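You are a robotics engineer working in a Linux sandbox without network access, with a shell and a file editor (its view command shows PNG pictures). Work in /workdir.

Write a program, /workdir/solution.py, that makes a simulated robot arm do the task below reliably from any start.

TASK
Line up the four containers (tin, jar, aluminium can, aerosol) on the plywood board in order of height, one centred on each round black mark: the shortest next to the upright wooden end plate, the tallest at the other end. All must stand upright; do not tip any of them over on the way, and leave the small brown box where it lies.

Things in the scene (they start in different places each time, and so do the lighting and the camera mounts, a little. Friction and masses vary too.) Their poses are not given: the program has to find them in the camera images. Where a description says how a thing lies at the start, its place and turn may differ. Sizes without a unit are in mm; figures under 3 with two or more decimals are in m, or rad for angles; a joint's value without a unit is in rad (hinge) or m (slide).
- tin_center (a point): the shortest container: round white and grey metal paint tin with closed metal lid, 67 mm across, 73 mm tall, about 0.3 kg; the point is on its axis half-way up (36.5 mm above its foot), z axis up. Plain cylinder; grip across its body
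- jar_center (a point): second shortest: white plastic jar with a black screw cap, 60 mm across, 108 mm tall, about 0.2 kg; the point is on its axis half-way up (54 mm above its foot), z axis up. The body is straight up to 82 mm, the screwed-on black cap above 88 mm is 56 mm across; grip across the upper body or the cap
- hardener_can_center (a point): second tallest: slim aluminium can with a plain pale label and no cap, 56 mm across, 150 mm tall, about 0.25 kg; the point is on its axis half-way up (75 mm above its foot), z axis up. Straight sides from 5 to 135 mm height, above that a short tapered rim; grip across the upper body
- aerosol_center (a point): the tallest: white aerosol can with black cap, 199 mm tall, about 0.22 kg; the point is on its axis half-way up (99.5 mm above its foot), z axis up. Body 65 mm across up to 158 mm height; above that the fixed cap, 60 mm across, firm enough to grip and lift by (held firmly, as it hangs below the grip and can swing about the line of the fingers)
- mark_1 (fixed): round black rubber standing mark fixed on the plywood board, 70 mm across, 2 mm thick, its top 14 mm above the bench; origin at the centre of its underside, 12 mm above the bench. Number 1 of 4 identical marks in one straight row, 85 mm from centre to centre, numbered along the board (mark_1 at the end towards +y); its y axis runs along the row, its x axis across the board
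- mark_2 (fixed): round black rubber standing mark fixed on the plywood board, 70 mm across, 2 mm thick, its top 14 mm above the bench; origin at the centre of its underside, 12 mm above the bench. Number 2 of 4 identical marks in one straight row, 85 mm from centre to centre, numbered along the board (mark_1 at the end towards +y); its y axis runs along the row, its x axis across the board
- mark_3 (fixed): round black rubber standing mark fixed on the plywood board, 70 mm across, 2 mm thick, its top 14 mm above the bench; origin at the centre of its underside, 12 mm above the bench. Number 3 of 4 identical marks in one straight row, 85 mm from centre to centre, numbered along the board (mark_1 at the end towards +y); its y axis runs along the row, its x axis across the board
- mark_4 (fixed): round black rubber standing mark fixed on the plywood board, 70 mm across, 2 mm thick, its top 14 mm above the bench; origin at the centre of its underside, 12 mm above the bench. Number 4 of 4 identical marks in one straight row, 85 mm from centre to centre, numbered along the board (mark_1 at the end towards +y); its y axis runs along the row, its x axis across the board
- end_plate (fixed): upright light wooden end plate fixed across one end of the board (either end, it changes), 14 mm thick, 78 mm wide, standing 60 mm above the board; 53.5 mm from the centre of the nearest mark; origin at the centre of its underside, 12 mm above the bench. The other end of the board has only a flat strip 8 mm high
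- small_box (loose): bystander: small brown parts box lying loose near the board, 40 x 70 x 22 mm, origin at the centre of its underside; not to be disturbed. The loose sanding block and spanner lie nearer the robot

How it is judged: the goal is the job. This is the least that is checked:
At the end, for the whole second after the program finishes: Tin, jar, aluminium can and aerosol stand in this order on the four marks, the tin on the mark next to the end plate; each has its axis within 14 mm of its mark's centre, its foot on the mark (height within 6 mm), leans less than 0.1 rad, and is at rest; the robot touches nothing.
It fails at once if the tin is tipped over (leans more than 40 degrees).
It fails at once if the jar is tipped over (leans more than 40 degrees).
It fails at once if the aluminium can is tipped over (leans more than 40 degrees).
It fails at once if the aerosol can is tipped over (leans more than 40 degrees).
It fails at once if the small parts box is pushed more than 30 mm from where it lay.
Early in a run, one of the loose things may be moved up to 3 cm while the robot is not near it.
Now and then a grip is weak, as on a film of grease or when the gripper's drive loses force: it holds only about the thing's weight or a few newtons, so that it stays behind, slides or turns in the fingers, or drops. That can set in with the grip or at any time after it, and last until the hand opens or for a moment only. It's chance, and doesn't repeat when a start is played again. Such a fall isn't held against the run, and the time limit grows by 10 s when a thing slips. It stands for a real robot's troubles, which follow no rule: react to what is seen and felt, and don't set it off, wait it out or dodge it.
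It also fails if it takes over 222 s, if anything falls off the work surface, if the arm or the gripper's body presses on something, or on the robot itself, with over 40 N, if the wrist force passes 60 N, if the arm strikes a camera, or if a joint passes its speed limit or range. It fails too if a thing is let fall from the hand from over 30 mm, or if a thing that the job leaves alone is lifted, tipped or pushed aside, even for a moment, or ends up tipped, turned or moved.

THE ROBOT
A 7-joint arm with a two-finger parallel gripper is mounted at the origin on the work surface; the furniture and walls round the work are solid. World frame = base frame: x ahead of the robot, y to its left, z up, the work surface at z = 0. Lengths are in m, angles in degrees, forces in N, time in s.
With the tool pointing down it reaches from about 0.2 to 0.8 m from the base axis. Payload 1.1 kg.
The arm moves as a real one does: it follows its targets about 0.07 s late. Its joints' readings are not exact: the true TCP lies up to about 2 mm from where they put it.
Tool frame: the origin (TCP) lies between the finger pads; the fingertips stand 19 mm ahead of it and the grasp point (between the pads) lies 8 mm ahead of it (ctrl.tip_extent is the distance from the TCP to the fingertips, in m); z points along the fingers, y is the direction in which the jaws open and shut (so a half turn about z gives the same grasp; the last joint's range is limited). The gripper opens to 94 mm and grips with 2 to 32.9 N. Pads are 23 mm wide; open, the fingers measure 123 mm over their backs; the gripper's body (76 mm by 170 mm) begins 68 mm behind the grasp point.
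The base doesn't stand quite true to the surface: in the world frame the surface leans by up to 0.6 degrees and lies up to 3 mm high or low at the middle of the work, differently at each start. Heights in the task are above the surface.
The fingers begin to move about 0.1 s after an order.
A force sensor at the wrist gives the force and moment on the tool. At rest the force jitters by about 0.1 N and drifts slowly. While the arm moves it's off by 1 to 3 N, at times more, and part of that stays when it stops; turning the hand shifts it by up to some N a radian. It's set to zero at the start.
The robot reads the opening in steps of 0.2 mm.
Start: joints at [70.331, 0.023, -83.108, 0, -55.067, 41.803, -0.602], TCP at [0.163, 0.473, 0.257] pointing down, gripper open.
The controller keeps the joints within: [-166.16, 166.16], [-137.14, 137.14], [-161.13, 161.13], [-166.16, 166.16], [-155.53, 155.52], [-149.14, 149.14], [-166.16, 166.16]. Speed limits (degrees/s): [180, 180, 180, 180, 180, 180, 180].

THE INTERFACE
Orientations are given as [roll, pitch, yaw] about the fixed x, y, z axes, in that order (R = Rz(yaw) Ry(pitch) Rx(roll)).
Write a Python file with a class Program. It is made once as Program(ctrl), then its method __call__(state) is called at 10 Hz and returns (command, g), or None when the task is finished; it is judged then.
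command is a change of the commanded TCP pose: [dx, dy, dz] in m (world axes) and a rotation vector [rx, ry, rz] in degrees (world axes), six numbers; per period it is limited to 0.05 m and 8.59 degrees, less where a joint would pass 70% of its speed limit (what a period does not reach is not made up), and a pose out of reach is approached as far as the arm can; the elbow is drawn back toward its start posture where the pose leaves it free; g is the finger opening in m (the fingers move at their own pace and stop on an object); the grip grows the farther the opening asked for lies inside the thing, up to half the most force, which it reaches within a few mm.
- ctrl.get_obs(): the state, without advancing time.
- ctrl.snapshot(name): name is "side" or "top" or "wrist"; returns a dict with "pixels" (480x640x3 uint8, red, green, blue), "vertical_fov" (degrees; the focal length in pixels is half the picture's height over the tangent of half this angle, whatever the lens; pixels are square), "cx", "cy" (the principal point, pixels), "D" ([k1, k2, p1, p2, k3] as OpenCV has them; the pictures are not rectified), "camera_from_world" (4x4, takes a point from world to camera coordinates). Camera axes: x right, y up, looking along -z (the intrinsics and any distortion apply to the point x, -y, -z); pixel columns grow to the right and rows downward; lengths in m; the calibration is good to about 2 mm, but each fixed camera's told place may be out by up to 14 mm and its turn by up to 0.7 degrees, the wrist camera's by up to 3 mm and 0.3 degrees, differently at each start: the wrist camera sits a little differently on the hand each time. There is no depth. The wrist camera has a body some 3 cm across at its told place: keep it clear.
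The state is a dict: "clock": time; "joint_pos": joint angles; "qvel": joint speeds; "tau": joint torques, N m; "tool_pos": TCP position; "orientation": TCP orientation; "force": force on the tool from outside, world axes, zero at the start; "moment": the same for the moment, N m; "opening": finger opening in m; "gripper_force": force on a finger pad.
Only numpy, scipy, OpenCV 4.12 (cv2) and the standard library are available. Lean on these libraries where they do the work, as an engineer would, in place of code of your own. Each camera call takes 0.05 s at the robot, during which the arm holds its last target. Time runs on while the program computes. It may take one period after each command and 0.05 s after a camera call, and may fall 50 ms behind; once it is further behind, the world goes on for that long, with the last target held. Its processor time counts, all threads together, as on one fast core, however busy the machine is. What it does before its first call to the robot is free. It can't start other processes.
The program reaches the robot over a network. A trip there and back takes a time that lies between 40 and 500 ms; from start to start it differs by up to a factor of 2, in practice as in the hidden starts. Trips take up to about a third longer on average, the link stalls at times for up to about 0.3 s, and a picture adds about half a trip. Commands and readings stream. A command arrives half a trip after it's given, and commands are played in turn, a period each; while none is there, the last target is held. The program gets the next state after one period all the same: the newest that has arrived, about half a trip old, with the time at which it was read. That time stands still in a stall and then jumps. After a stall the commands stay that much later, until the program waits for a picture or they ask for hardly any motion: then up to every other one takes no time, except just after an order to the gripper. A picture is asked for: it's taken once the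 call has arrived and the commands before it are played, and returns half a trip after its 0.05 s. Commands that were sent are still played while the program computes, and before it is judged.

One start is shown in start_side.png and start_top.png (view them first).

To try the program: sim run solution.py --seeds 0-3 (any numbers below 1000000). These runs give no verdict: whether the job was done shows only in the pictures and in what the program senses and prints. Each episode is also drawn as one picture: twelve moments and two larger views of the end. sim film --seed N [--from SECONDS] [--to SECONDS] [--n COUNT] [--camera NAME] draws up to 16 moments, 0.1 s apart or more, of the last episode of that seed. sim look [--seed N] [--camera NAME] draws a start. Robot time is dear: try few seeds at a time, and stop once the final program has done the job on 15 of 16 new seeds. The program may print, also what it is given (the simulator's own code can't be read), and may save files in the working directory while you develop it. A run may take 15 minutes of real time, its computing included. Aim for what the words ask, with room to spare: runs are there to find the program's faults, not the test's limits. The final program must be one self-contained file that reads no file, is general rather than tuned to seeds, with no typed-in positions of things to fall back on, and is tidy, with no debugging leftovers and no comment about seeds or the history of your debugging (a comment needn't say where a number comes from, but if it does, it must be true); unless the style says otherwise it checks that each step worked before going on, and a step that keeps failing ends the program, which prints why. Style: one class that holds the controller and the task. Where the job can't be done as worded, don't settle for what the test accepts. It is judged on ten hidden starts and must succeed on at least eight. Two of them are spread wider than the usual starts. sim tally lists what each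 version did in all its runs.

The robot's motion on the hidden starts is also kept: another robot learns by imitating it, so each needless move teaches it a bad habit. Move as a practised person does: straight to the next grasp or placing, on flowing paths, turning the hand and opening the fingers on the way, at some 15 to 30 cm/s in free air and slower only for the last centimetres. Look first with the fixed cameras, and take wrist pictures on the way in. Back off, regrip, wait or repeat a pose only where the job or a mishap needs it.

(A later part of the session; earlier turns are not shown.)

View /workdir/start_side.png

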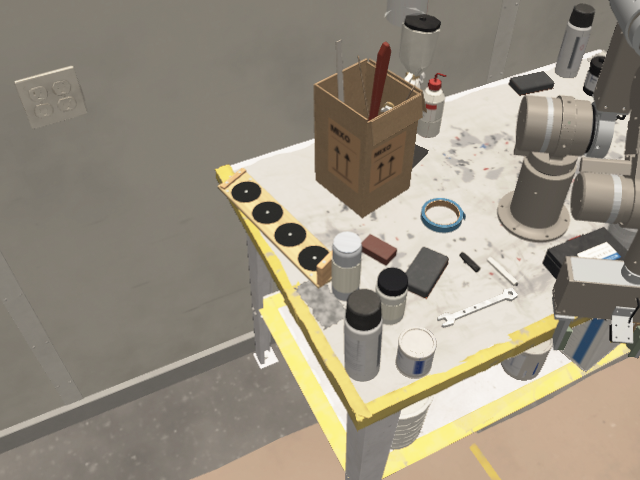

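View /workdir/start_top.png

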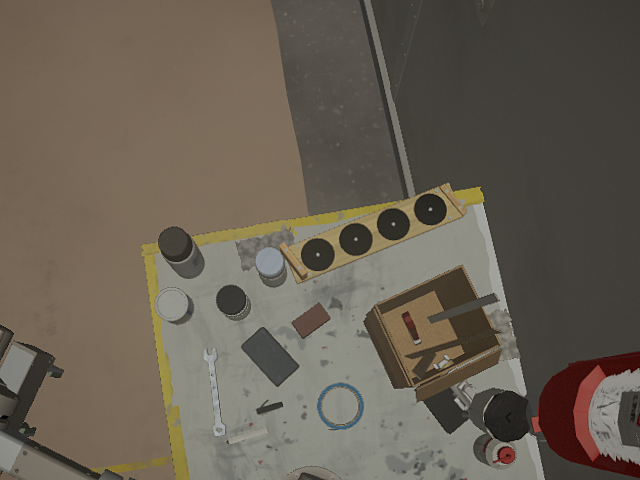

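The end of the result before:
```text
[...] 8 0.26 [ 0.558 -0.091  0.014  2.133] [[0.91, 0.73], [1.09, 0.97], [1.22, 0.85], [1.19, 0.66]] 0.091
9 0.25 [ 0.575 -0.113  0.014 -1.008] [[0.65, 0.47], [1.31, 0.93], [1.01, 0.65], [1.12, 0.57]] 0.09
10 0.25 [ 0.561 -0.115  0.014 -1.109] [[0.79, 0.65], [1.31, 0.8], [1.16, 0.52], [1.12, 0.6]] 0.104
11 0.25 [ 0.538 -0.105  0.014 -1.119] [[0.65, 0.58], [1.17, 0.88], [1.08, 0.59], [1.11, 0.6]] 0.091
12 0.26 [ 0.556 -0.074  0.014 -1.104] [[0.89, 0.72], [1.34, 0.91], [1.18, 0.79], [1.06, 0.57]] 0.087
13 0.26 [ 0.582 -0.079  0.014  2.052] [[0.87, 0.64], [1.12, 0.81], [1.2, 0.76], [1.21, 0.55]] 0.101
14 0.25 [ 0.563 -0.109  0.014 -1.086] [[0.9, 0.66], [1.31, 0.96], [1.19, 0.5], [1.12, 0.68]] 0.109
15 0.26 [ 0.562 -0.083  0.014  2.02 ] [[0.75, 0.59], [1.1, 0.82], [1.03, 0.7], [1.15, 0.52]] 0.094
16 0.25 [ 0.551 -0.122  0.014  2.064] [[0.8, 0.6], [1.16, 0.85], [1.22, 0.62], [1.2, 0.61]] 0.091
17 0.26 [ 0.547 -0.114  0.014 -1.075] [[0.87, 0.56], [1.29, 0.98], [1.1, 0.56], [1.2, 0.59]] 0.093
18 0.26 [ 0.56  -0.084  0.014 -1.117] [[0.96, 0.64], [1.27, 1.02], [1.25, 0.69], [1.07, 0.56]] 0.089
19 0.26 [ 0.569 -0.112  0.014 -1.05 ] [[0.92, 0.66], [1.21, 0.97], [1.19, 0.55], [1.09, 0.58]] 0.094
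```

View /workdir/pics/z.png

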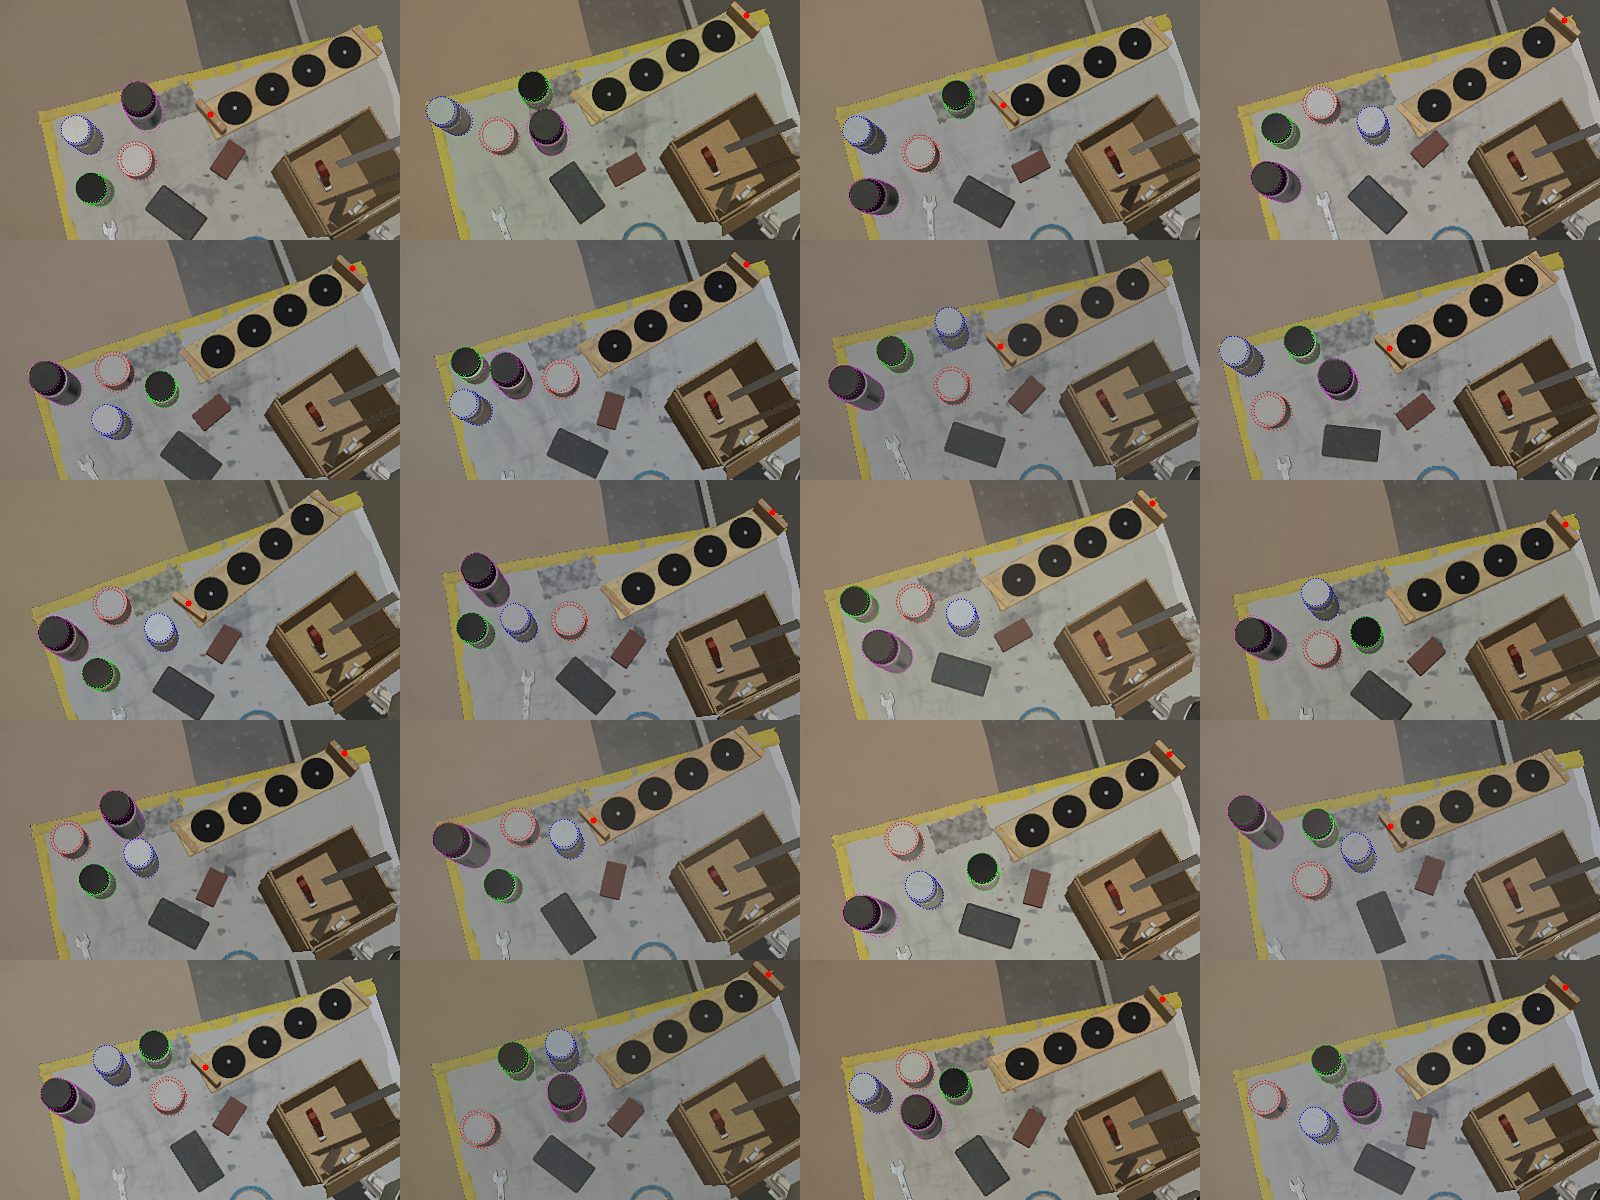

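```bash
cd /workdir; cat > dev/tail.py <<'E'


import pickle, time
_Base = Program
class _Ctrl:
    def __init__(s, c, shots): s.c, s.shots = c, shots
    def get_obs(s): return s.c.get_obs()
    def snapshot(s, n):
        r = s.c.snapshot(n); s.shots.append((n, s.p.state['clock'], r, s.p.pose.copy(), s.p.held and s.p.held.name)); return r
class Program(_Base):
    def __init__(s, c):
        s.shots, s.log = [], []
        k = _Ctrl(c, s.shots); k.p = s
        np.set_printoptions(precision=4, suppress=True, linewidth=200)
        super().__init__(k)
    def refine(s, t, w):
        a = t.foot.copy(); r = super().refine(t, w)
        print('%.1f'%s.state['clock'], t.name, t.foot, ((t.foot-a)*1e3).round(1), 'score %.2f'%s.fit(w,t,t.foot,.001,.001)[1], r); return r
    def refine_row(s, w):
        a = s.row.copy(); r = super().refine_row(w); print('row', s.row, s.row-a, 'score %.2f'%s.row_match(w,s.row[None])[0]); return r
    def place(s, t):
        n = len(s.log); r = yield from super().place(t)
        print('%.1f'%s.state['clock'], 'place', t.name, r, 'offset', s.touch_offset and round(s.touch_offset*1e3,1), 'Fmax %.1f'%max(np.linalg.norm(l[0]['force']) for l in s.log[n:])); return r
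    def __call__(s, st):
        try: r = super().__call__(st)
        except Exception:
            import traceback; print(traceback.format_exc()); r = None
        s.log.append((st, s.pose.copy(), s.opening, s.held and s.held.name))
        if r is None:
            for n in ('top','side','wrist'): s.ctrl.snapshot(n)
            pickle.dump((s.log, s.shots, [vars(t) for t in s.things], s.row), open('/workdir/data/last.pkl','wb'))
        return r
E
cat > dev/run.sh <<'E'
cd /workdir; cat solution.py dev/tail.py > dev/logged.py
for s in "$@"; do rm -f data/last.pkl; sim run dev/logged.py --seeds $s | grep -v '^1 run\|printed:'; [ -f data/last.pkl ] && mv data/last.pkl data/r$s.pkl; done
E
cat > dev/show.py <<'E'
import pickle,sys,numpy as np
np.set_printoptions(precision=1,suppress=True,linewidth=200)
L=pickle.load(open(f'data/r{sys.argv[1]}.pkl','rb'))[0]
for st,p,g,h in L:
    if float(sys.argv[2])<=st['clock']<=float(sys.argv[3]): print('%.2f'%st['clock'],p[:3]*1e3,st['tool_pos']*1e3,'g %.0f %.1f gf %.1f'%(g*1e3,st['opening']*1e3,st['gripper_force']),st['force'],(st['moment']*100).round(),h)
E
bash dev/run.sh 4; python3 dev/show.py 4 3 14
```

```text
seed 4: ran (42.77 s, 0.24 s of it while the program computed)
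  peaks (forces smoothed over 0.04 s; joint_speed as a share of its limit): {'wrist_N': 20.22, 'joint_speed': 0.31}
    3.3 aerosol [0.452  0.3197 0.    ] [ 9.  -1.5  0. ] score 0.66 True
    row [ 0.5656 -0.1055  0.012  -1.1104] [ 0.0147 -0.0067 -0.002   0.015 ] score 0.80
    10.9 place aerosol True offset 3.1 Fmax 19.2
    12.7 can [0.374  0.2187 0.    ] [-6.7  1.5  0. ] score 0.76 True
    20.0 place can True offset 2.2 Fmax 17.5
    21.9 jar [0.4341 0.1216 0.    ] [-4.5  0.8  0. ] score 0.74 True
    29.1 place jar True offset 2.3 Fmax 20.7
    31.6 tin [0.4688 0.2306 0.    ] [-12.   18.8   0. ] score 0.70 True
    39.2 place tin True offset 2.7 Fmax 19.7
seed 4 drawn, picture: /workdir/pics/film_22_4.png
3.04 [435.5 335.2 298.8] [394.6 354.5 295.5] g 94 94.0 gf 0.0 [ 0.9  0.5 -1.8] [ 4. -0.  2.] None
3.14 [436.5 334.7 299. ] [408.7 347.6 297.7] g 94 94.0 gf 0.0 [0.6 2.7 1.2] [ 5. -3.  2.] None
3.24 [436.6 334.7 299. ] [420.8 341.6 299.4] g 94 94.0 gf 0.0 [ 1.5  1.5 -1.2] [ 4. -4.  1.] None
3.34 [436.6 334.7 298.9] [429.  337.4 300.6] g 94 94.0 gf 0.0 [2.2 0.3 0.4] [ 3. -6.  2.] None
3.81 [437.1 334.2 297.3] [436.1 335.2 300. ] g 94 94.0 gf 0.0 [1.  1.2 0.1] [ 6. -3.  2.] None
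3.91 [438.8 332.5 291.6] [436.4 335.1 299.9] g 94 94.0 gf 0.0 [ 0.9  1.4 -0.2] [ 7. -3.  2.] None
3.97 [442.1 329.3 280.7] [436.5 335.1 299.8] g 94 94.0 gf 0.0 [ 1.   1.3 -0.1] [ 5. -2.  3.] None
3.97 [446.2 325.4 265.8] [436.5 335.1 299.8] g 94 94.0 gf 0.0 [ 1.   1.3 -0.1] [ 5. -2.  3.] None
4.21 [449.6 322.1 249.5] [437.4 334.7 299.7] g 94 94.0 gf 0.0 [1.  1.1 0.1] [ 5. -3.  1.] None
4.31 [451.4 320.3 233.3] [437.4 334.7 299.7] g 94 94.0 gf 0.0 [0.6 0.9 0.1] [ 2. -0.  1.] None
4.41 [452.  319.7 217.9] [439.6 334.9 298.4] g 94 94.0 gf 0.0 [0.7 1.  0.9] [ 7. -3.  1.] None
4.51 [452.  319.7 204.3] [442.3 332.3 289.3] g 94 94.0 gf 0.0 [ 1.7  1.4 -0. ] [ 5. -3.  1.] None
4.61 [452.  319.7 194. ] [445.5 328.  273.9] g 94 94.0 gf 0.0 [ 1.5  1.4 -0. ] [ 4. -2.  2.] None
4.71 [452.  319.7 187.7] [448.8 323.7 256.6] g 94 94.0 gf 0.0 [ 1.7  0.8 -0.3] [ 5. -4.  2.] None
4.80 [452.  319.7 184.9] [451.  321.1 241.1] g 94 94.0 gf 0.0 [1.7 0.2 1.4] [ 4. -3.  2.] None
4.91 [452.  319.7 184.1] [452.1 319.9 223.8] g 94 94.0 gf 0.0 [ 1.3  1.2 -0.4] [ 6. -4.  1.] None
5.01 [452.  319.7 184. ] [452.2 319.7 209.5] g 94 94.0 gf 0.0 [ 0.5  1.4 -0.6] [ 6. -2.  2.] None
5.10 [452.  319.7 184. ] [452.  319.6 198.7] g 47 94.0 gf 0.0 [ 1.3  2.2 -0.7] [ 6. -3.  2.] None
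5.21 [452.  319.7 184. ] [452.  319.6 190.1] g 47 94.0 gf 0.0 [ 1.5  1.  -0.6] [ 5. -4.  2.] None
5.30 [452.  319.7 184. ] [452.1 319.7 186.4] g 47 94.0 gf 0.0 [1.  1.2 0.3] [ 5. -2.  2.] None
5.42 [452.  319.7 184. ] [452.4 319.8 185.1] g 47 94.0 gf 0.0 [0.9 1.4 0.1] [ 6. -3.  1.] None
5.50 [452.  319.7 184. ] [452.5 319.9 185. ] g 47 93.3 gf 0.0 [1.  1.2 0.2] [ 5. -3.  2.] None
5.61 [452.  319.7 184. ] [452.5 319.9 185. ] g 47 76.6 gf 0.0 [1.  1.3 0.2] [ 5. -3.  2.] None
5.72 [452.  319.7 184.2] [452.7 320.  185. ] g 47 58.0 gf 16.4 [ 2.6  1.8 -1.1] [ 17. -24.   2.] aerosol
5.81 [452.  319.7 186.5] [452.7 320.  185. ] g 47 58.0 gf 16.4 [ 1.1  1.3 -1.5] [ 5. -5.  2.] aerosol
5.90 [452.  319.7 194.7] [452.7 320.1 185. ] g 47 58.0 gf 16.4 [ 1.   1.2 -1.5] [ 5. -5.  2.] aerosol
6.01 [452.  319.5 210.5] [452.7 320.  185. ] g 47 58.0 gf 16.4 [ 1.   1.2 -1.7] [ 6. -5.  1.] aerosol
6.11 [452.1 318.8 232.1] [452.7 320.  185. ] g 47 58.0 gf 16.4 [ 0.9  1.2 -1.6] [ 5. -5.  2.] aerosol
6.21 [452.5 316.1 254.8] [452.7 320.  185. ] g 47 58.0 gf 16.4 [ 1.   1.3 -1.7] [ 5. -6.  1.] aerosol
6.31 [453.6 308.4 274.2] [450.7 318.7 186.1] g 47 58.0 gf 16.3 [ 0.3  0.4 -3.5] [4. 1. 1.] aerosol
6.42 [455.7 294.1 288.5] [449.7 318.  197.4] g 47 58.0 gf 16.3 [ 1.7  0.7 -4.3] [ 3. -4.  2.] aerosol
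6.51 [458.6 274.4 298.4] [450.9 318.8 217.1] g 47 58.0 gf 16.3 [ 1.   2.  -4.1] [ 8. -4.  2.] aerosol
6.61 [461.8 252.2 306.2] [451.4 318.6 241. ] g 47 58.0 gf 16.3 [ 0.9  1.4 -3. ] [ 9. -2.  2.] aerosol
6.70 [465.1 229.5 312.8] [452.4 314.5 260.8] g 47 58.0 gf 16.3 [ 1.4  1.  -3. ] [11. -5.  2.] aerosol
6.81 [468.4 206.5 317.4] [454.3 302.3 280. ] g 47 58.0 gf 16.3 [-0.6  3.  -3.9] [14. -2.  1.] aerosol
6.91 [471.8 183.1 319.5] [457.2 284.  293.3] g 47 58.0 gf 16.3 [ 2.1  2.6 -2.3] [ 6. -2.  1.] aerosol
7.01 [475.2 159.4 320. ] [461.3 262.8 304.5] g 47 58.0 gf 16.3 [ 2.3  1.4 -2. ] [ 5. -2.  1.] aerosol
7.12 [478.6 135.7 320. ] [466.3 238.8 315.1] g 47 58.0 gf 16.3 [ 1.6  1.  -3.7] [ 6. -5.  2.] aerosol
7.21 [482.1 111.9 319.9] [469.5 217.8 320.4] g 47 58.0 gf 16.3 [ 0.9  0.3 -2.4] [ 5. -2.  3.] aerosol
7.31 [485.4  88.9 318.5] [472.6 194.3 323.4] g 47 58.0 gf 16.3 [ 3.2  1.3 -1.5] [ 4. -3.  1.] aerosol
7.41 [488.4  68.  312.9] [475.3 170.4 324.5] g 47 58.0 gf 16.3 [ 1.4  1.1 -3.4] [ 5. -0. -0.] aerosol
7.51 [491.   50.3 301.1] [478.6 146.6 324.6] g 47 58.0 gf 16.3 [ 0.8  0.6 -1.8] [ 7. -1.  2.] aerosol
7.60 [493.1  35.8 285.1] [481.8 124.7 324.5] g 47 58.0 gf 16.3 [ 1.2  1.9 -1. ] [ 5. -2.  2.] aerosol
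7.71 [494.6  25.2 270.5] [485.6  99.4 323.7] g 47 58.0 gf 16.3 [ 2.7  1.  -1.2] [ 3. -3.  1.] aerosol
7.81 [495.5  18.9 261.7] [488.9  77.4 320.1] g 47 58.0 gf 16.3 [ 2.4  0.5 -3. ] [ 2. -5.  2.] aerosol
7.91 [495.9  16.6 258.5] [490.8  58.  310.8] g 47 58.0 gf 16.3 [ 1.6  2.8 -1.8] [ 2. -6.  3.] aerosol
8.02 [495.9  16.3 258. ] [492.3  40.8 295. ] g 47 58.0 gf 16.3 [ 0.3  1.2 -1.7] [ 1. -3.  1.] aerosol
8.11 [495.9  16.3 257.9] [493.9  29.6 281.2] g 47 58.0 gf 16.3 [ 0.4  0.5 -3.6] [ 1. -3.  1.] aerosol
8.63 [496.3  16.  256.8] [496.2  16.5 259.9] g 47 58.0 gf 16.3 [ 0.8  0.8 -3. ] [ 3. -3.  1.] aerosol
8.72 [497.7  15.2 253.1] [496.1  16.5 259.4] g 47 58.0 gf 16.3 [ 1.   1.1 -2.7] [ 4. -2.  1.] aerosol
8.82 [500.4  13.6 245.8] [496.1  16.5 259.1] g 47 58.0 gf 16.3 [ 1.   0.9 -2.8] [ 4. -2.  1.] aerosol
8.93 [503.8  11.7 236.3] [496.3  16.5 258.6] g 47 58.0 gf 16.3 [ 1.   1.1 -2.4] [ 3. -2.  1.] aerosol
9.03 [506.7  10.  226.8] [497.1  16.5 256.9] g 47 58.0 gf 16.3 [ 0.8  1.2 -2.5] [ 3. -1.  2.] aerosol
9.12 [508.4   9.  218.8] [499.   15.8 252.4] g 47 58.0 gf 16.3 [ 0.7  0.6 -1.1] [7. 1. 2.] aerosol
9.22 [508.9   8.7 212.3] [501.8  13.9 244.1] g 47 58.0 gf 16.3 [ 1.8  0.5 -2.1] [ 4. -2.  2.] aerosol
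9.32 [508.9   8.7 207.5] [504.9  11.7 233.9] g 47 58.0 gf 16.3 [ 1.   1.2 -1.7] [ 4. -4.  0.] aerosol
9.43 [508.9   8.7 204.4] [507.3  10.  224.4] g 47 58.0 gf 16.3 [ 1.1  1.8 -2.7] [ 3. -4.  1.] aerosol
9.52 [508.9   8.7 203.2] [508.5   9.2 217.4] g 47 58.0 gf 16.3 [ 1.8  0.5 -2.7] [ 3. -5.  1.] aerosol
9.62 [508.9   8.7 203. ] [508.9   9.  211.2] g 47 58.0 gf 16.3 [ 1.4  0.8 -2.4] [ 4. -3.  1.] aerosol
9.72 [508.9   8.7 203. ] [508.9   9.  207.1] g 47 58.0 gf 16.3 [ 0.9  1.2 -2.6] [ 4. -2.  1.] aerosol
9.82 [508.9   8.7 201.5] [509.    9.  204.9] g 47 58.0 gf 16.3 [ 1.3  0.6 -2.9] [ 4. -2.  2.] aerosol
9.92 [508.9   8.7 200. ] [509.1   9.  204. ] g 47 58.0 gf 16.3 [ 1.   0.8 -2.6] [ 4. -2.  3.] aerosol
10.03 [508.9   8.7 198.5] [509.2   9.  203.9] g 47 58.0 gf 16.3 [ 1.   1.  -2.7] [ 4. -2.  2.] aerosol
10.12 [508.9   8.7 197. ] [509.3   9.  203.9] g 47 58.0 gf 16.3 [ 1.   1.1 -2.1] [ 4. -4.  1.] aerosol
10.22 [508.9   8.7 195.5] [509.4   9.  202.5] g 47 58.0 gf 16.3 [ 1.2  1.7 -2.1] [ 5. -4.  1.] aerosol
10.32 [508.9   8.7 194. ] [509.1   9.  200.4] g 47 58.0 gf 16.3 [ 0.7  0.9 -3. ] [ 5. -0.  2.] aerosol
10.43 [508.9   8.7 194. ] [509.1   8.9 199.1] g 94 58.0 gf 16.5 [-0.6  0.1  4.4] [-15.  29.   2.] None
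10.53 [508.9   8.7 194. ] [509.3   8.9 199.1] g 94 58.0 gf 16.7 [-2.2 -1.  10.5] [-40.  70.   3.] None
10.62 [508.9   8.7 194. ] [509.4   8.8 199. ] g 94 58.0 gf 16.9 [-3.6 -1.8 16.7] [-59. 111.   4.] None
10.72 [508.9   8.7 194. ] [509.6   8.3 199. ] g 94 58.0 gf 16.9 [-3.9 -2.1 18.6] [-65. 125.   4.] None
10.82 [508.9   8.7 194. ] [510.6   8.4 196.4] g 94 69.1 gf 0.0 [ 0.9  0.4 -0.6] [ 3. -2.  2.] None
10.93 [508.9   8.7 194.2] [509.7   8.4 194.9] g 94 87.7 gf 0.0 [ 0.9  1.3 -0.1] [ 6. -1.  2.] None
11.03 [508.9   8.7 196.9] [509.7   8.5 194.8] g 94 93.3 gf 0.0 [0.8 1.5 0.2] [ 5. -3.  1.] None
11.12 [508.9   8.7 206.4] [509.7   8.5 194.8] g 94 93.9 gf 0.0 [0.9 1.3 0.1] [ 5. -3.  2.] None
11.22 [508.1  10.1 223.3] [509.7   8.5 194.8] g 94 94.0 gf 0.0 [0.8 1.4 0.2] [ 6. -2.  3.] None
11.32 [504.3  16.3 241.3] [509.6   8.5 194.8] g 94 94.0 gf 0.0 [ 1.   1.4 -0.2] [ 6. -4.  0.] None
11.43 [496.   29.9 253.1] [507.5   8.4 195.5] g 94 94.0 gf 0.0 [ 0.5  1.5 -0.9] [ 5. -1.  2.] None
11.53 [483.7  50.2 257.1] [506.2   8.4 204.2] g 94 94.0 gf 0.0 [ 1.   1.2 -2.7] [ 5. -1.  1.] None
11.62 [469.5  73.6 257. ] [506.3   8.8 223.3] g 94 94.0 gf 0.0 [ 0.9 -0.2 -1.4] [ 1. -6.  1.] None
11.72 [454.9  97.5 256.1] [503.2  15.9 243.4] g 94 94.0 gf 0.0 [1.7 1.5 0.3] [ 0. -9.  1.] None
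11.82 [440.4 121.4 255. ] [495.2  32.2 257. ] g 94 94.0 gf 0.0 [1.  0.9 1.3] [ 1. -4.  2.] None
11.93 [425.9 145.3 253.9] [484.4  52.6 263.8] g 94 94.0 gf 0.0 [-0.2 -0.2  2.9] [ 1. -3.  1.] None
12.03 [411.3 169.2 252.8] [470.1  75.8 263.3] g 94 94.0 gf 0.0 [ 0.8 -0.   0.8] [ 5. -2.  2.] None
12.13 [397.2 192.4 251.7] [454.1 102.  262. ] g 94 94.0 gf 0.0 [ 1.2  1.2 -0.5] [ 5. -2.  2.] None
12.22 [385.4 211.9 250.9] [440.8 124.1 261. ] g 94 94.0 gf 0.0 [ 0.6  0.8 -1.2] [ 5. -2.  2.] None
12.33 [377.8 224.4 250.3] [425.2 150.2 259.8] g 94 94.0 gf 0.0 [0.9 1.5 1.4] [ 5. -2.  2.] None
12.43 [374.6 229.6 250. ] [412.1 172.1 258.8] g 94 94.0 gf 0.0 [ 0.1  0.2 -0.1] [ 5. -1.  1.] None
12.53 [374.  230.6 250. ] [398.5 194.9 257.8] g 94 94.0 gf 0.0 [ 0.9  0.  -0.5] [ 7. -1.  2.] None
12.62 [374.  230.6 250. ] [387.1 213.6 256.9] g 94 94.0 gf 0.0 [0.5 2.  0.8] [8. 1. 2.] None
12.72 [374.  230.6 249.9] [380.1 225.5 256.2] g 94 94.0 gf 0.0 [ 0.4  2.3 -0. ] [ 9. -1.  2.] None
13.19 [374.  230.2 248.2] [374.6 230.7 251.5] g 94 94.0 gf 0.0 [0.7 1.3 0.2] [ 5. -2.  1.] None
13.28 [374.  228.8 242.2] [374.5 230.7 251.4] g 94 94.0 gf 0.0 [0.8 1.5 0.4] [ 5. -2.  1.] None
13.39 [374.  226.1 230.7] [374.5 230.6 251.2] g 94 94.0 gf 0.0 [0.8 1.5 0.3] [ 6. -5.  3.] None
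13.49 [374.  222.9 215. ] [374.4 230.6 250.6] g 94 94.0 gf 0.0 [0.9 1.3 0.5] [ 6. -3.  2.] None
13.59 [374.  220.3 198.2] [373.9 230.3 247.4] g 94 94.0 gf 0.0 [0.8 1.6 0.3] [ 6. -4.  2.] None
13.69 [374.  219.  181.7] [372.2 229.3 239.1] g 94 94.0 gf 0.0 [0.6 2.3 0.7] [ 5. -2.  2.] None
13.78 [374.  218.7 165.7] [371.4 228.3 227.3] g 94 94.0 gf 0.0 [-0.1  1.1  0.4] [ 6. -2.  1.] None
13.88 [374.  218.7 150.6] [371.  225.5 211.5] g 94 94.0 gf 0.0 [ 0.8  1.3 -0.9] [ 5. -1.  2.] None
13.99 [374.  218.7 137.6] [370.8 223.  194.6] g 94 94.0 gf 0.0 [1.  1.4 0.5] [ 5. -3.  1.] None
```

View /workdir/pics/film_22_4.png

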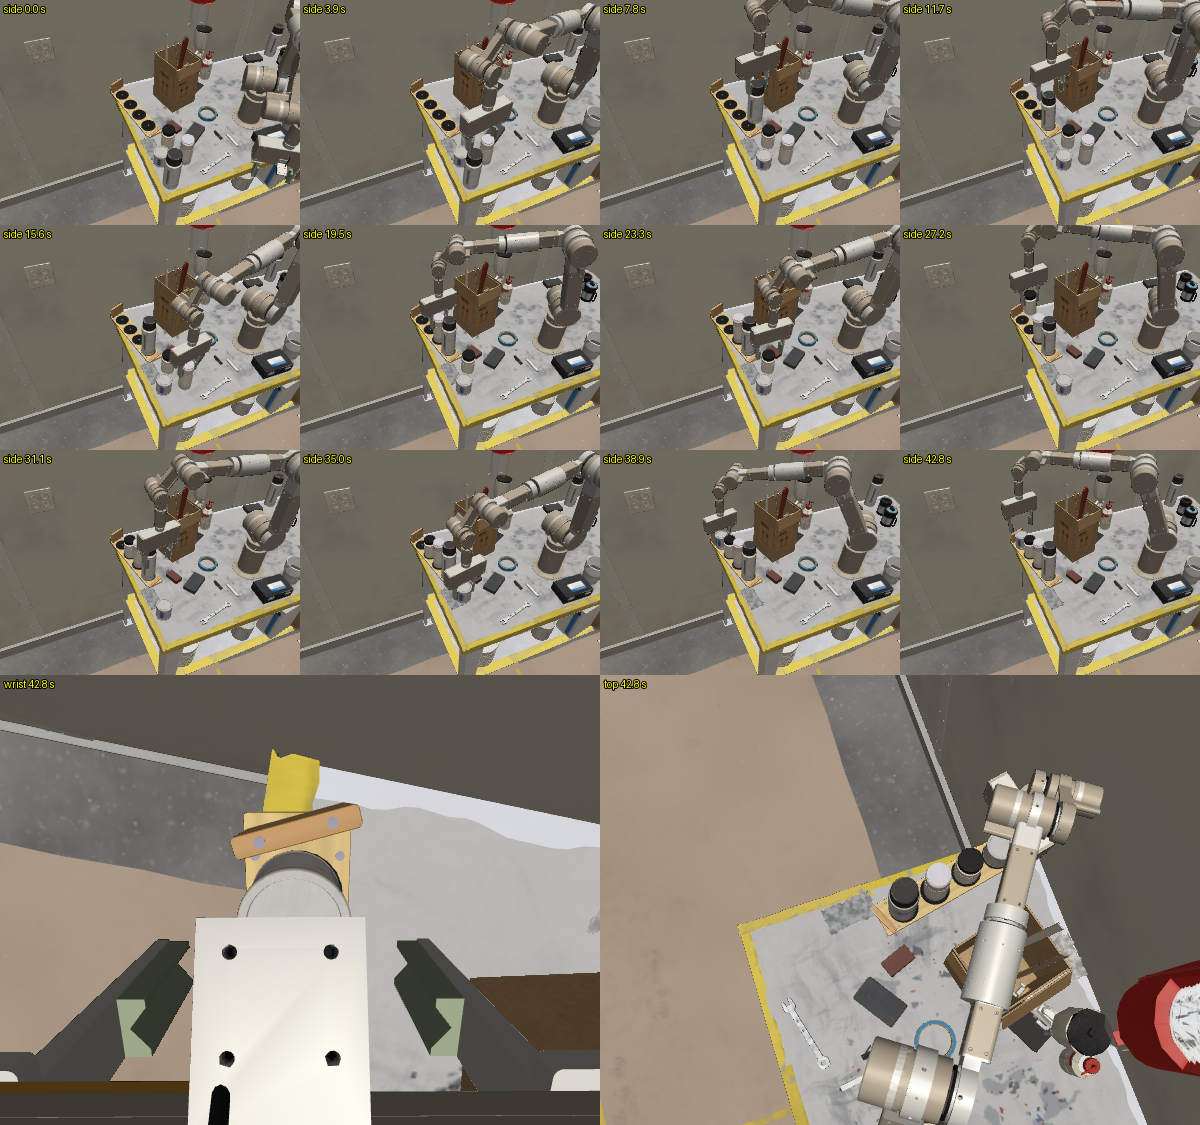

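```bash
cd /workdir; time bash dev/run.sh 0 1 2 3 5 6
```

```text
seed 0: stopped at 8.29 s: the arm or the gripper's body pressed on something with over 40 N (arm wrist1 on wall_x0_c0) (8.29 s, 0.21 s of it while the program computed)
  peaks (forces smoothed over 0.04 s; joint_speed as a share of its limit): {'wrist_N': 3.17, 'joint_speed': 0.35}
    2.9 aerosol [0.4885 0.1718 0.    ] [-6.7 -1.5  0. ] score 0.69 True
    row [ 0.5615 -0.1177  0.014   2.0483] [-0.0048  0.      0.      0.015 ] score 0.70
seed 0 drawn, picture: /workdir/pics/film_23_0.png
seed 1: ran (42.36 s, 0.22 s of it while the program computed)
  peaks (forces smoothed over 0.04 s; joint_speed as a share of its limit): {'wrist_N': 20.24, 'joint_speed': 0.27}
    3.3 aerosol [0.42   0.1371 0.    ] [ 13.5 -15.7   0. ] score 0.58 True
    row [ 0.5643 -0.0866  0.014  -1.0869] [ 0.0148 -0.0157  0.      0.01  ] score 0.76
    10.3 place aerosol True offset 0.1 Fmax 19.7
    12.3 can [0.4548 0.334  0.    ] [-3.   3.8  0. ] score 0.76 True
    19.6 place can True offset 3.8 Fmax 20.0
    21.4 jar [0.5063 0.1701 0.    ] [-3.   0.8  0. ] score 0.65 True
    28.8 place jar True offset 0.5 Fmax 11.4
    31.4 tin [0.4113 0.2247 0.    ] [ -9.7 -15.7   0. ] score 0.67 True
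    38.9 place tin True offset -0.9 Fmax 21.2
seed 1 drawn, picture: /workdir/pics/film_24_1.png
seed 2: stopped at 10.66 s: the arm or the gripper's body pressed on something with over 40 N (arm wrist1 on wall_x0_c0) (10.66 s, 0.23 s of it while the program computed)
  peaks (forces smoothed over 0.04 s; joint_speed as a share of its limit): {'wrist_N': 3.06, 'joint_speed': 0.48}
    2.4 aerosol [0.3062 0.2897 0.    ] [-8.2 -6.   0. ] score 0.66 True
    row [ 0.5595 -0.1174  0.008   2.031 ] [-0.009  -0.0035 -0.006   0.005 ] score 0.70
seed 2 drawn, picture: /workdir/pics/film_25_2.png
seed 3: stopped at 38.47 s: the arm or the gripper's body pressed on something with over 40 N (arm wrist1 on wall_x0_c0) (38.47 s, 0.23 s of it while the program computed)
  peaks (forces smoothed over 0.04 s; joint_speed as a share of its limit): {'wrist_N': 30.59, 'joint_speed': 0.32}
    3.3 aerosol [0.3318 0.2935 0.    ] [ 1.5 12.8  0. ] score 0.69 True
    row [ 0.5564 -0.1192  0.01   -1.0273] [ 0.0005  0.0115 -0.004   0.005 ] score 0.70
    11.2 place aerosol True offset 9.6 Fmax 30.4
    12.5 can [0.4395 0.1102 0.    ] [0. 0. 0.] score 0.79 True
    19.6 place can True offset 8.5 Fmax 21.5
    22.0 jar [0.4347 0.2966 0.    ] [0.  1.5 0. ] score 0.73 True
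    29.9 place jar True offset 5.0 Fmax 16.6
    32.4 tin [0.4697 0.217  0.    ] [-17.2   0.8   0. ] score 0.73 True
seed 3 drawn, picture: /workdir/pics/film_26_3.png
seed 5: ran (41.65 s, 0.23 s of it while the program computed)
  peaks (forces smoothed over 0.04 s; joint_speed as a share of its limit): {'wrist_N': 18.99, 'joint_speed': 0.31}
    3.2 aerosol [0.4306 0.2224 0.    ] [-1.5  1.5  0. ] score 0.63 True
    row [ 0.5633 -0.0932  0.01   -1.0799] [ 0.0048 -0.0015 -0.004   0.01  ] score 0.72
    10.1 place aerosol True offset 3.2 Fmax 19.5
    12.1 can [0.3777 0.3035 0.    ] [-5.2  2.3  0. ] score 0.80 True
    19.4 place can True offset 3.9 Fmax 15.0
    21.8 jar [0.4824 0.2956 0.    ] [ 12.8 -12.    0. ] score 0.73 True
    29.2 place jar True offset 1.3 Fmax 16.4
    31.4 tin [0.4339 0.1286 0.    ] [-2.2  0.   0. ] score 0.71 True
    38.5 place tin True offset 1.7 Fmax 15.8
seed 5 drawn, picture: /workdir/pics/film_27_5.png
seed 6: ran (38.3 s, 0.23 s of it while the program computed)
  peaks (forces smoothed over 0.04 s; joint_speed as a share of its limit): {'wrist_N': 27.89, 'joint_speed': 0.45}
    2.3 aerosol [0.3854 0.3178 0.    ] [7.5 3.  0. ] score 0.71 True
    row [ 0.561  -0.1141  0.014   2.0758] [ 0.002   0.0025  0.     -0.01  ] score 0.72
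    10.9 place aerosol True offset 0.4 Fmax 7.7
    13.1 can [0.5079 0.1404 0.    ] [ 3.  -0.7  0. ] score 0.74 True
    19.1 place can True offset -0.2 Fmax 17.2
    21.5 jar [0.4573 0.2533 0.    ] [ 3.8 -0.7  0. ] score 0.73 True
    27.6 place jar True offset -0.2 Fmax 16.7
    29.4 tin [0.3813 0.13   0.    ] [-14.2  -6.7   0. ] score 0.74 True
    35.0 place tin True offset -0.4 Fmax 28.7
seed 6 drawn, picture: /workdir/pics/film_28_6.png

real	2m18.409s
user	0m0.151s
sys	0m0.057s
```

View /workdir/pics/film_23_0.png

View /workdir/pics/film_26_3.png

```bash
cd /workdir; ls data; cat > dev/v2.py <<'E'
import pickle,cv2,numpy as np
L,S,T,row=pickle.load(open('data/r6.pkl','rb'))
L4,S4,T,row=pickle.load(open('data/r4.pkl','rb'))
print(L4[-1][0]['tool_pos'],L4[-1][0]['joint_pos'])
F,_=pickle.load(open('data/fly.pkl','rb'))
a=cv2.resize(S4[-3][2]['pixels'][60:300,340:580],None,fx=4,fy=4,interpolation=2)
b=cv2.resize(S4[-2][2]['pixels'][0:240,160:400],None,fx=4,fy=4,interpolation=2)
c=cv2.resize(F[0]['top']['pixels'][100:400,0:300],(960,960),interpolation=2)
d=cv2.resize(F[0]['side']['pixels'][0:300,280:580],(960,960),interpolation=2)
cv2.imwrite('pics/z.png',np.vstack([np.hstack([a,b]),np.hstack([c,d])])[...,::-1])
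E
python3 dev/v2.py
```

View /workdir/pics/z.png

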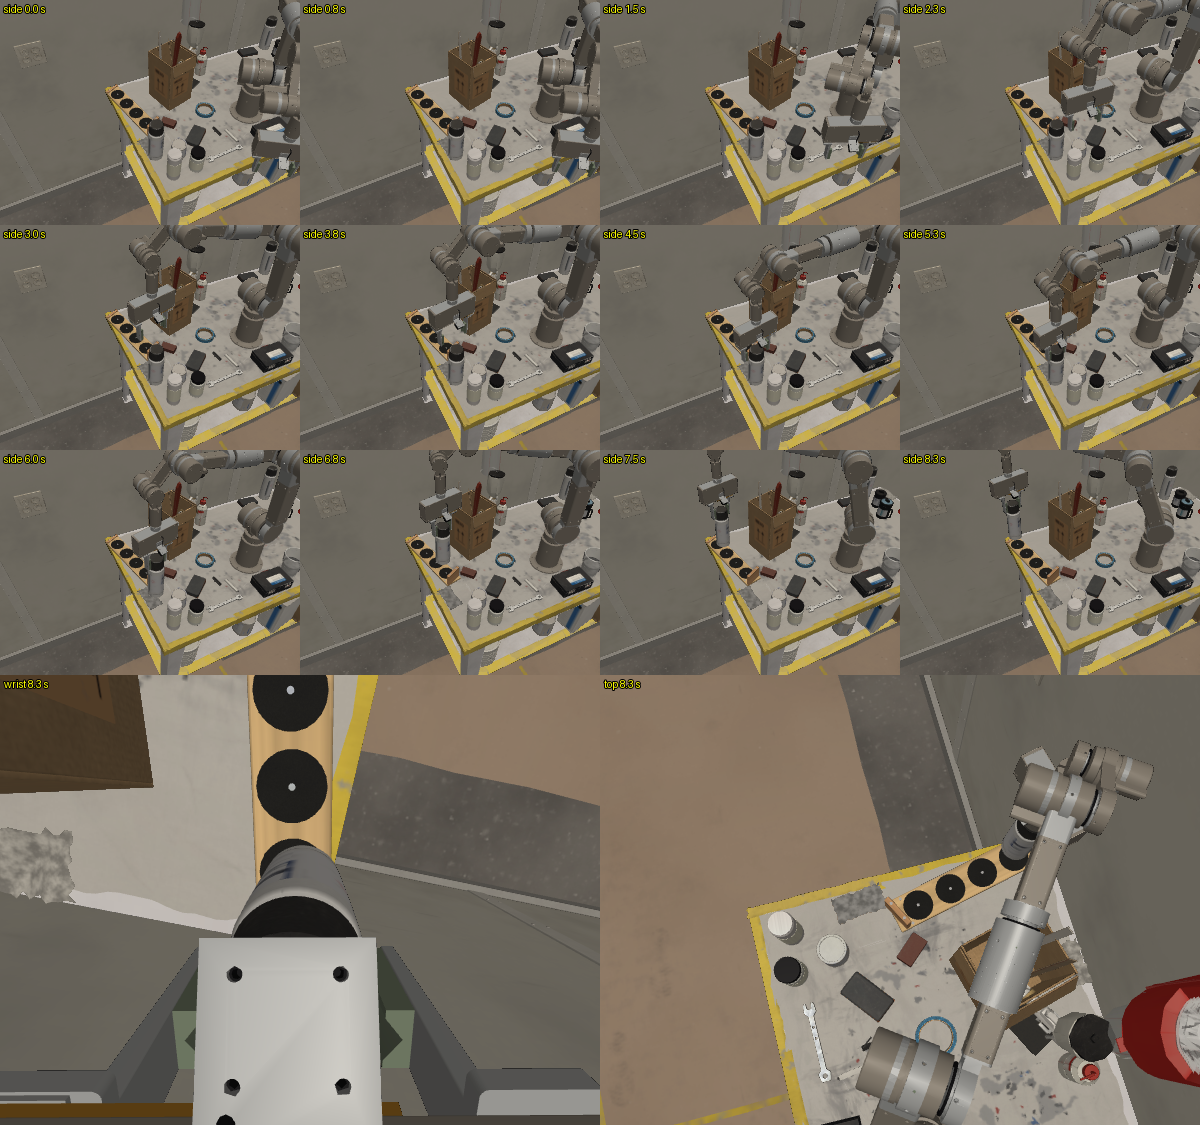

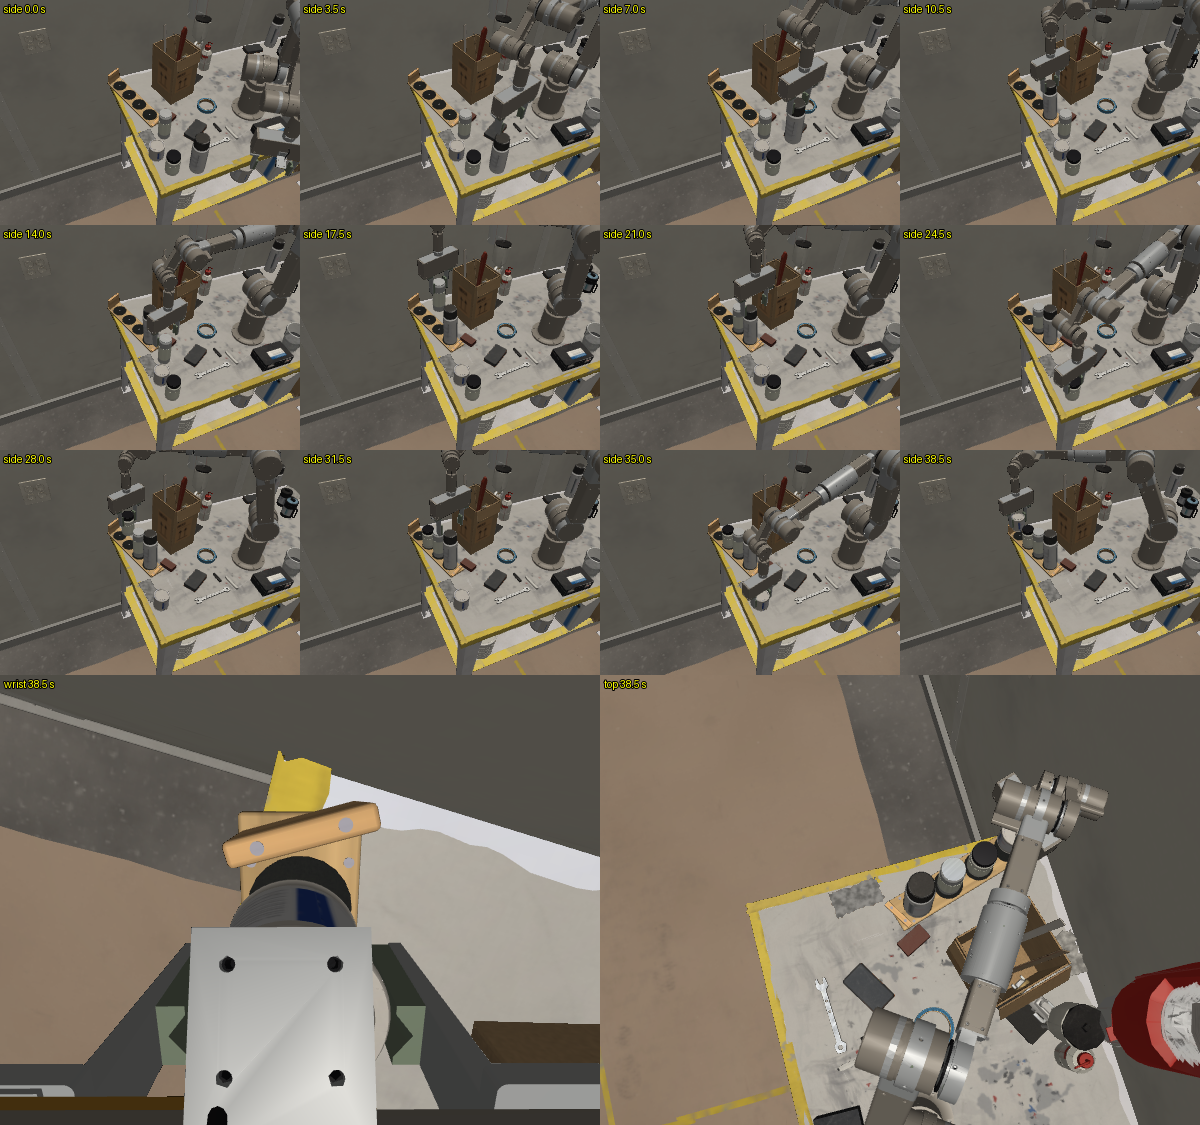

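```text
fly.pkl
r1.pkl
r4.pkl
r5.pkl
r6.pkl
s0.pkl
s1.pkl
s10.pkl
s11.pkl
s12.pkl
s13.pkl
s14.pkl
s15.pkl
s16.pkl
s17.pkl
s18.pkl
s19.pkl
s2.pkl
s3.pkl
s4.pkl
s5.pkl
s6.pkl
s7.pkl
s8.pkl
s9.pkl
[ 0.62363927 -0.21981398  0.14241999] [-1.98728887e+01  2.84988156e+01 -6.53179333e+01  2.01410768e-03
 -4.25331113e+01  4.33791100e+01  4.37483436e+01]
```

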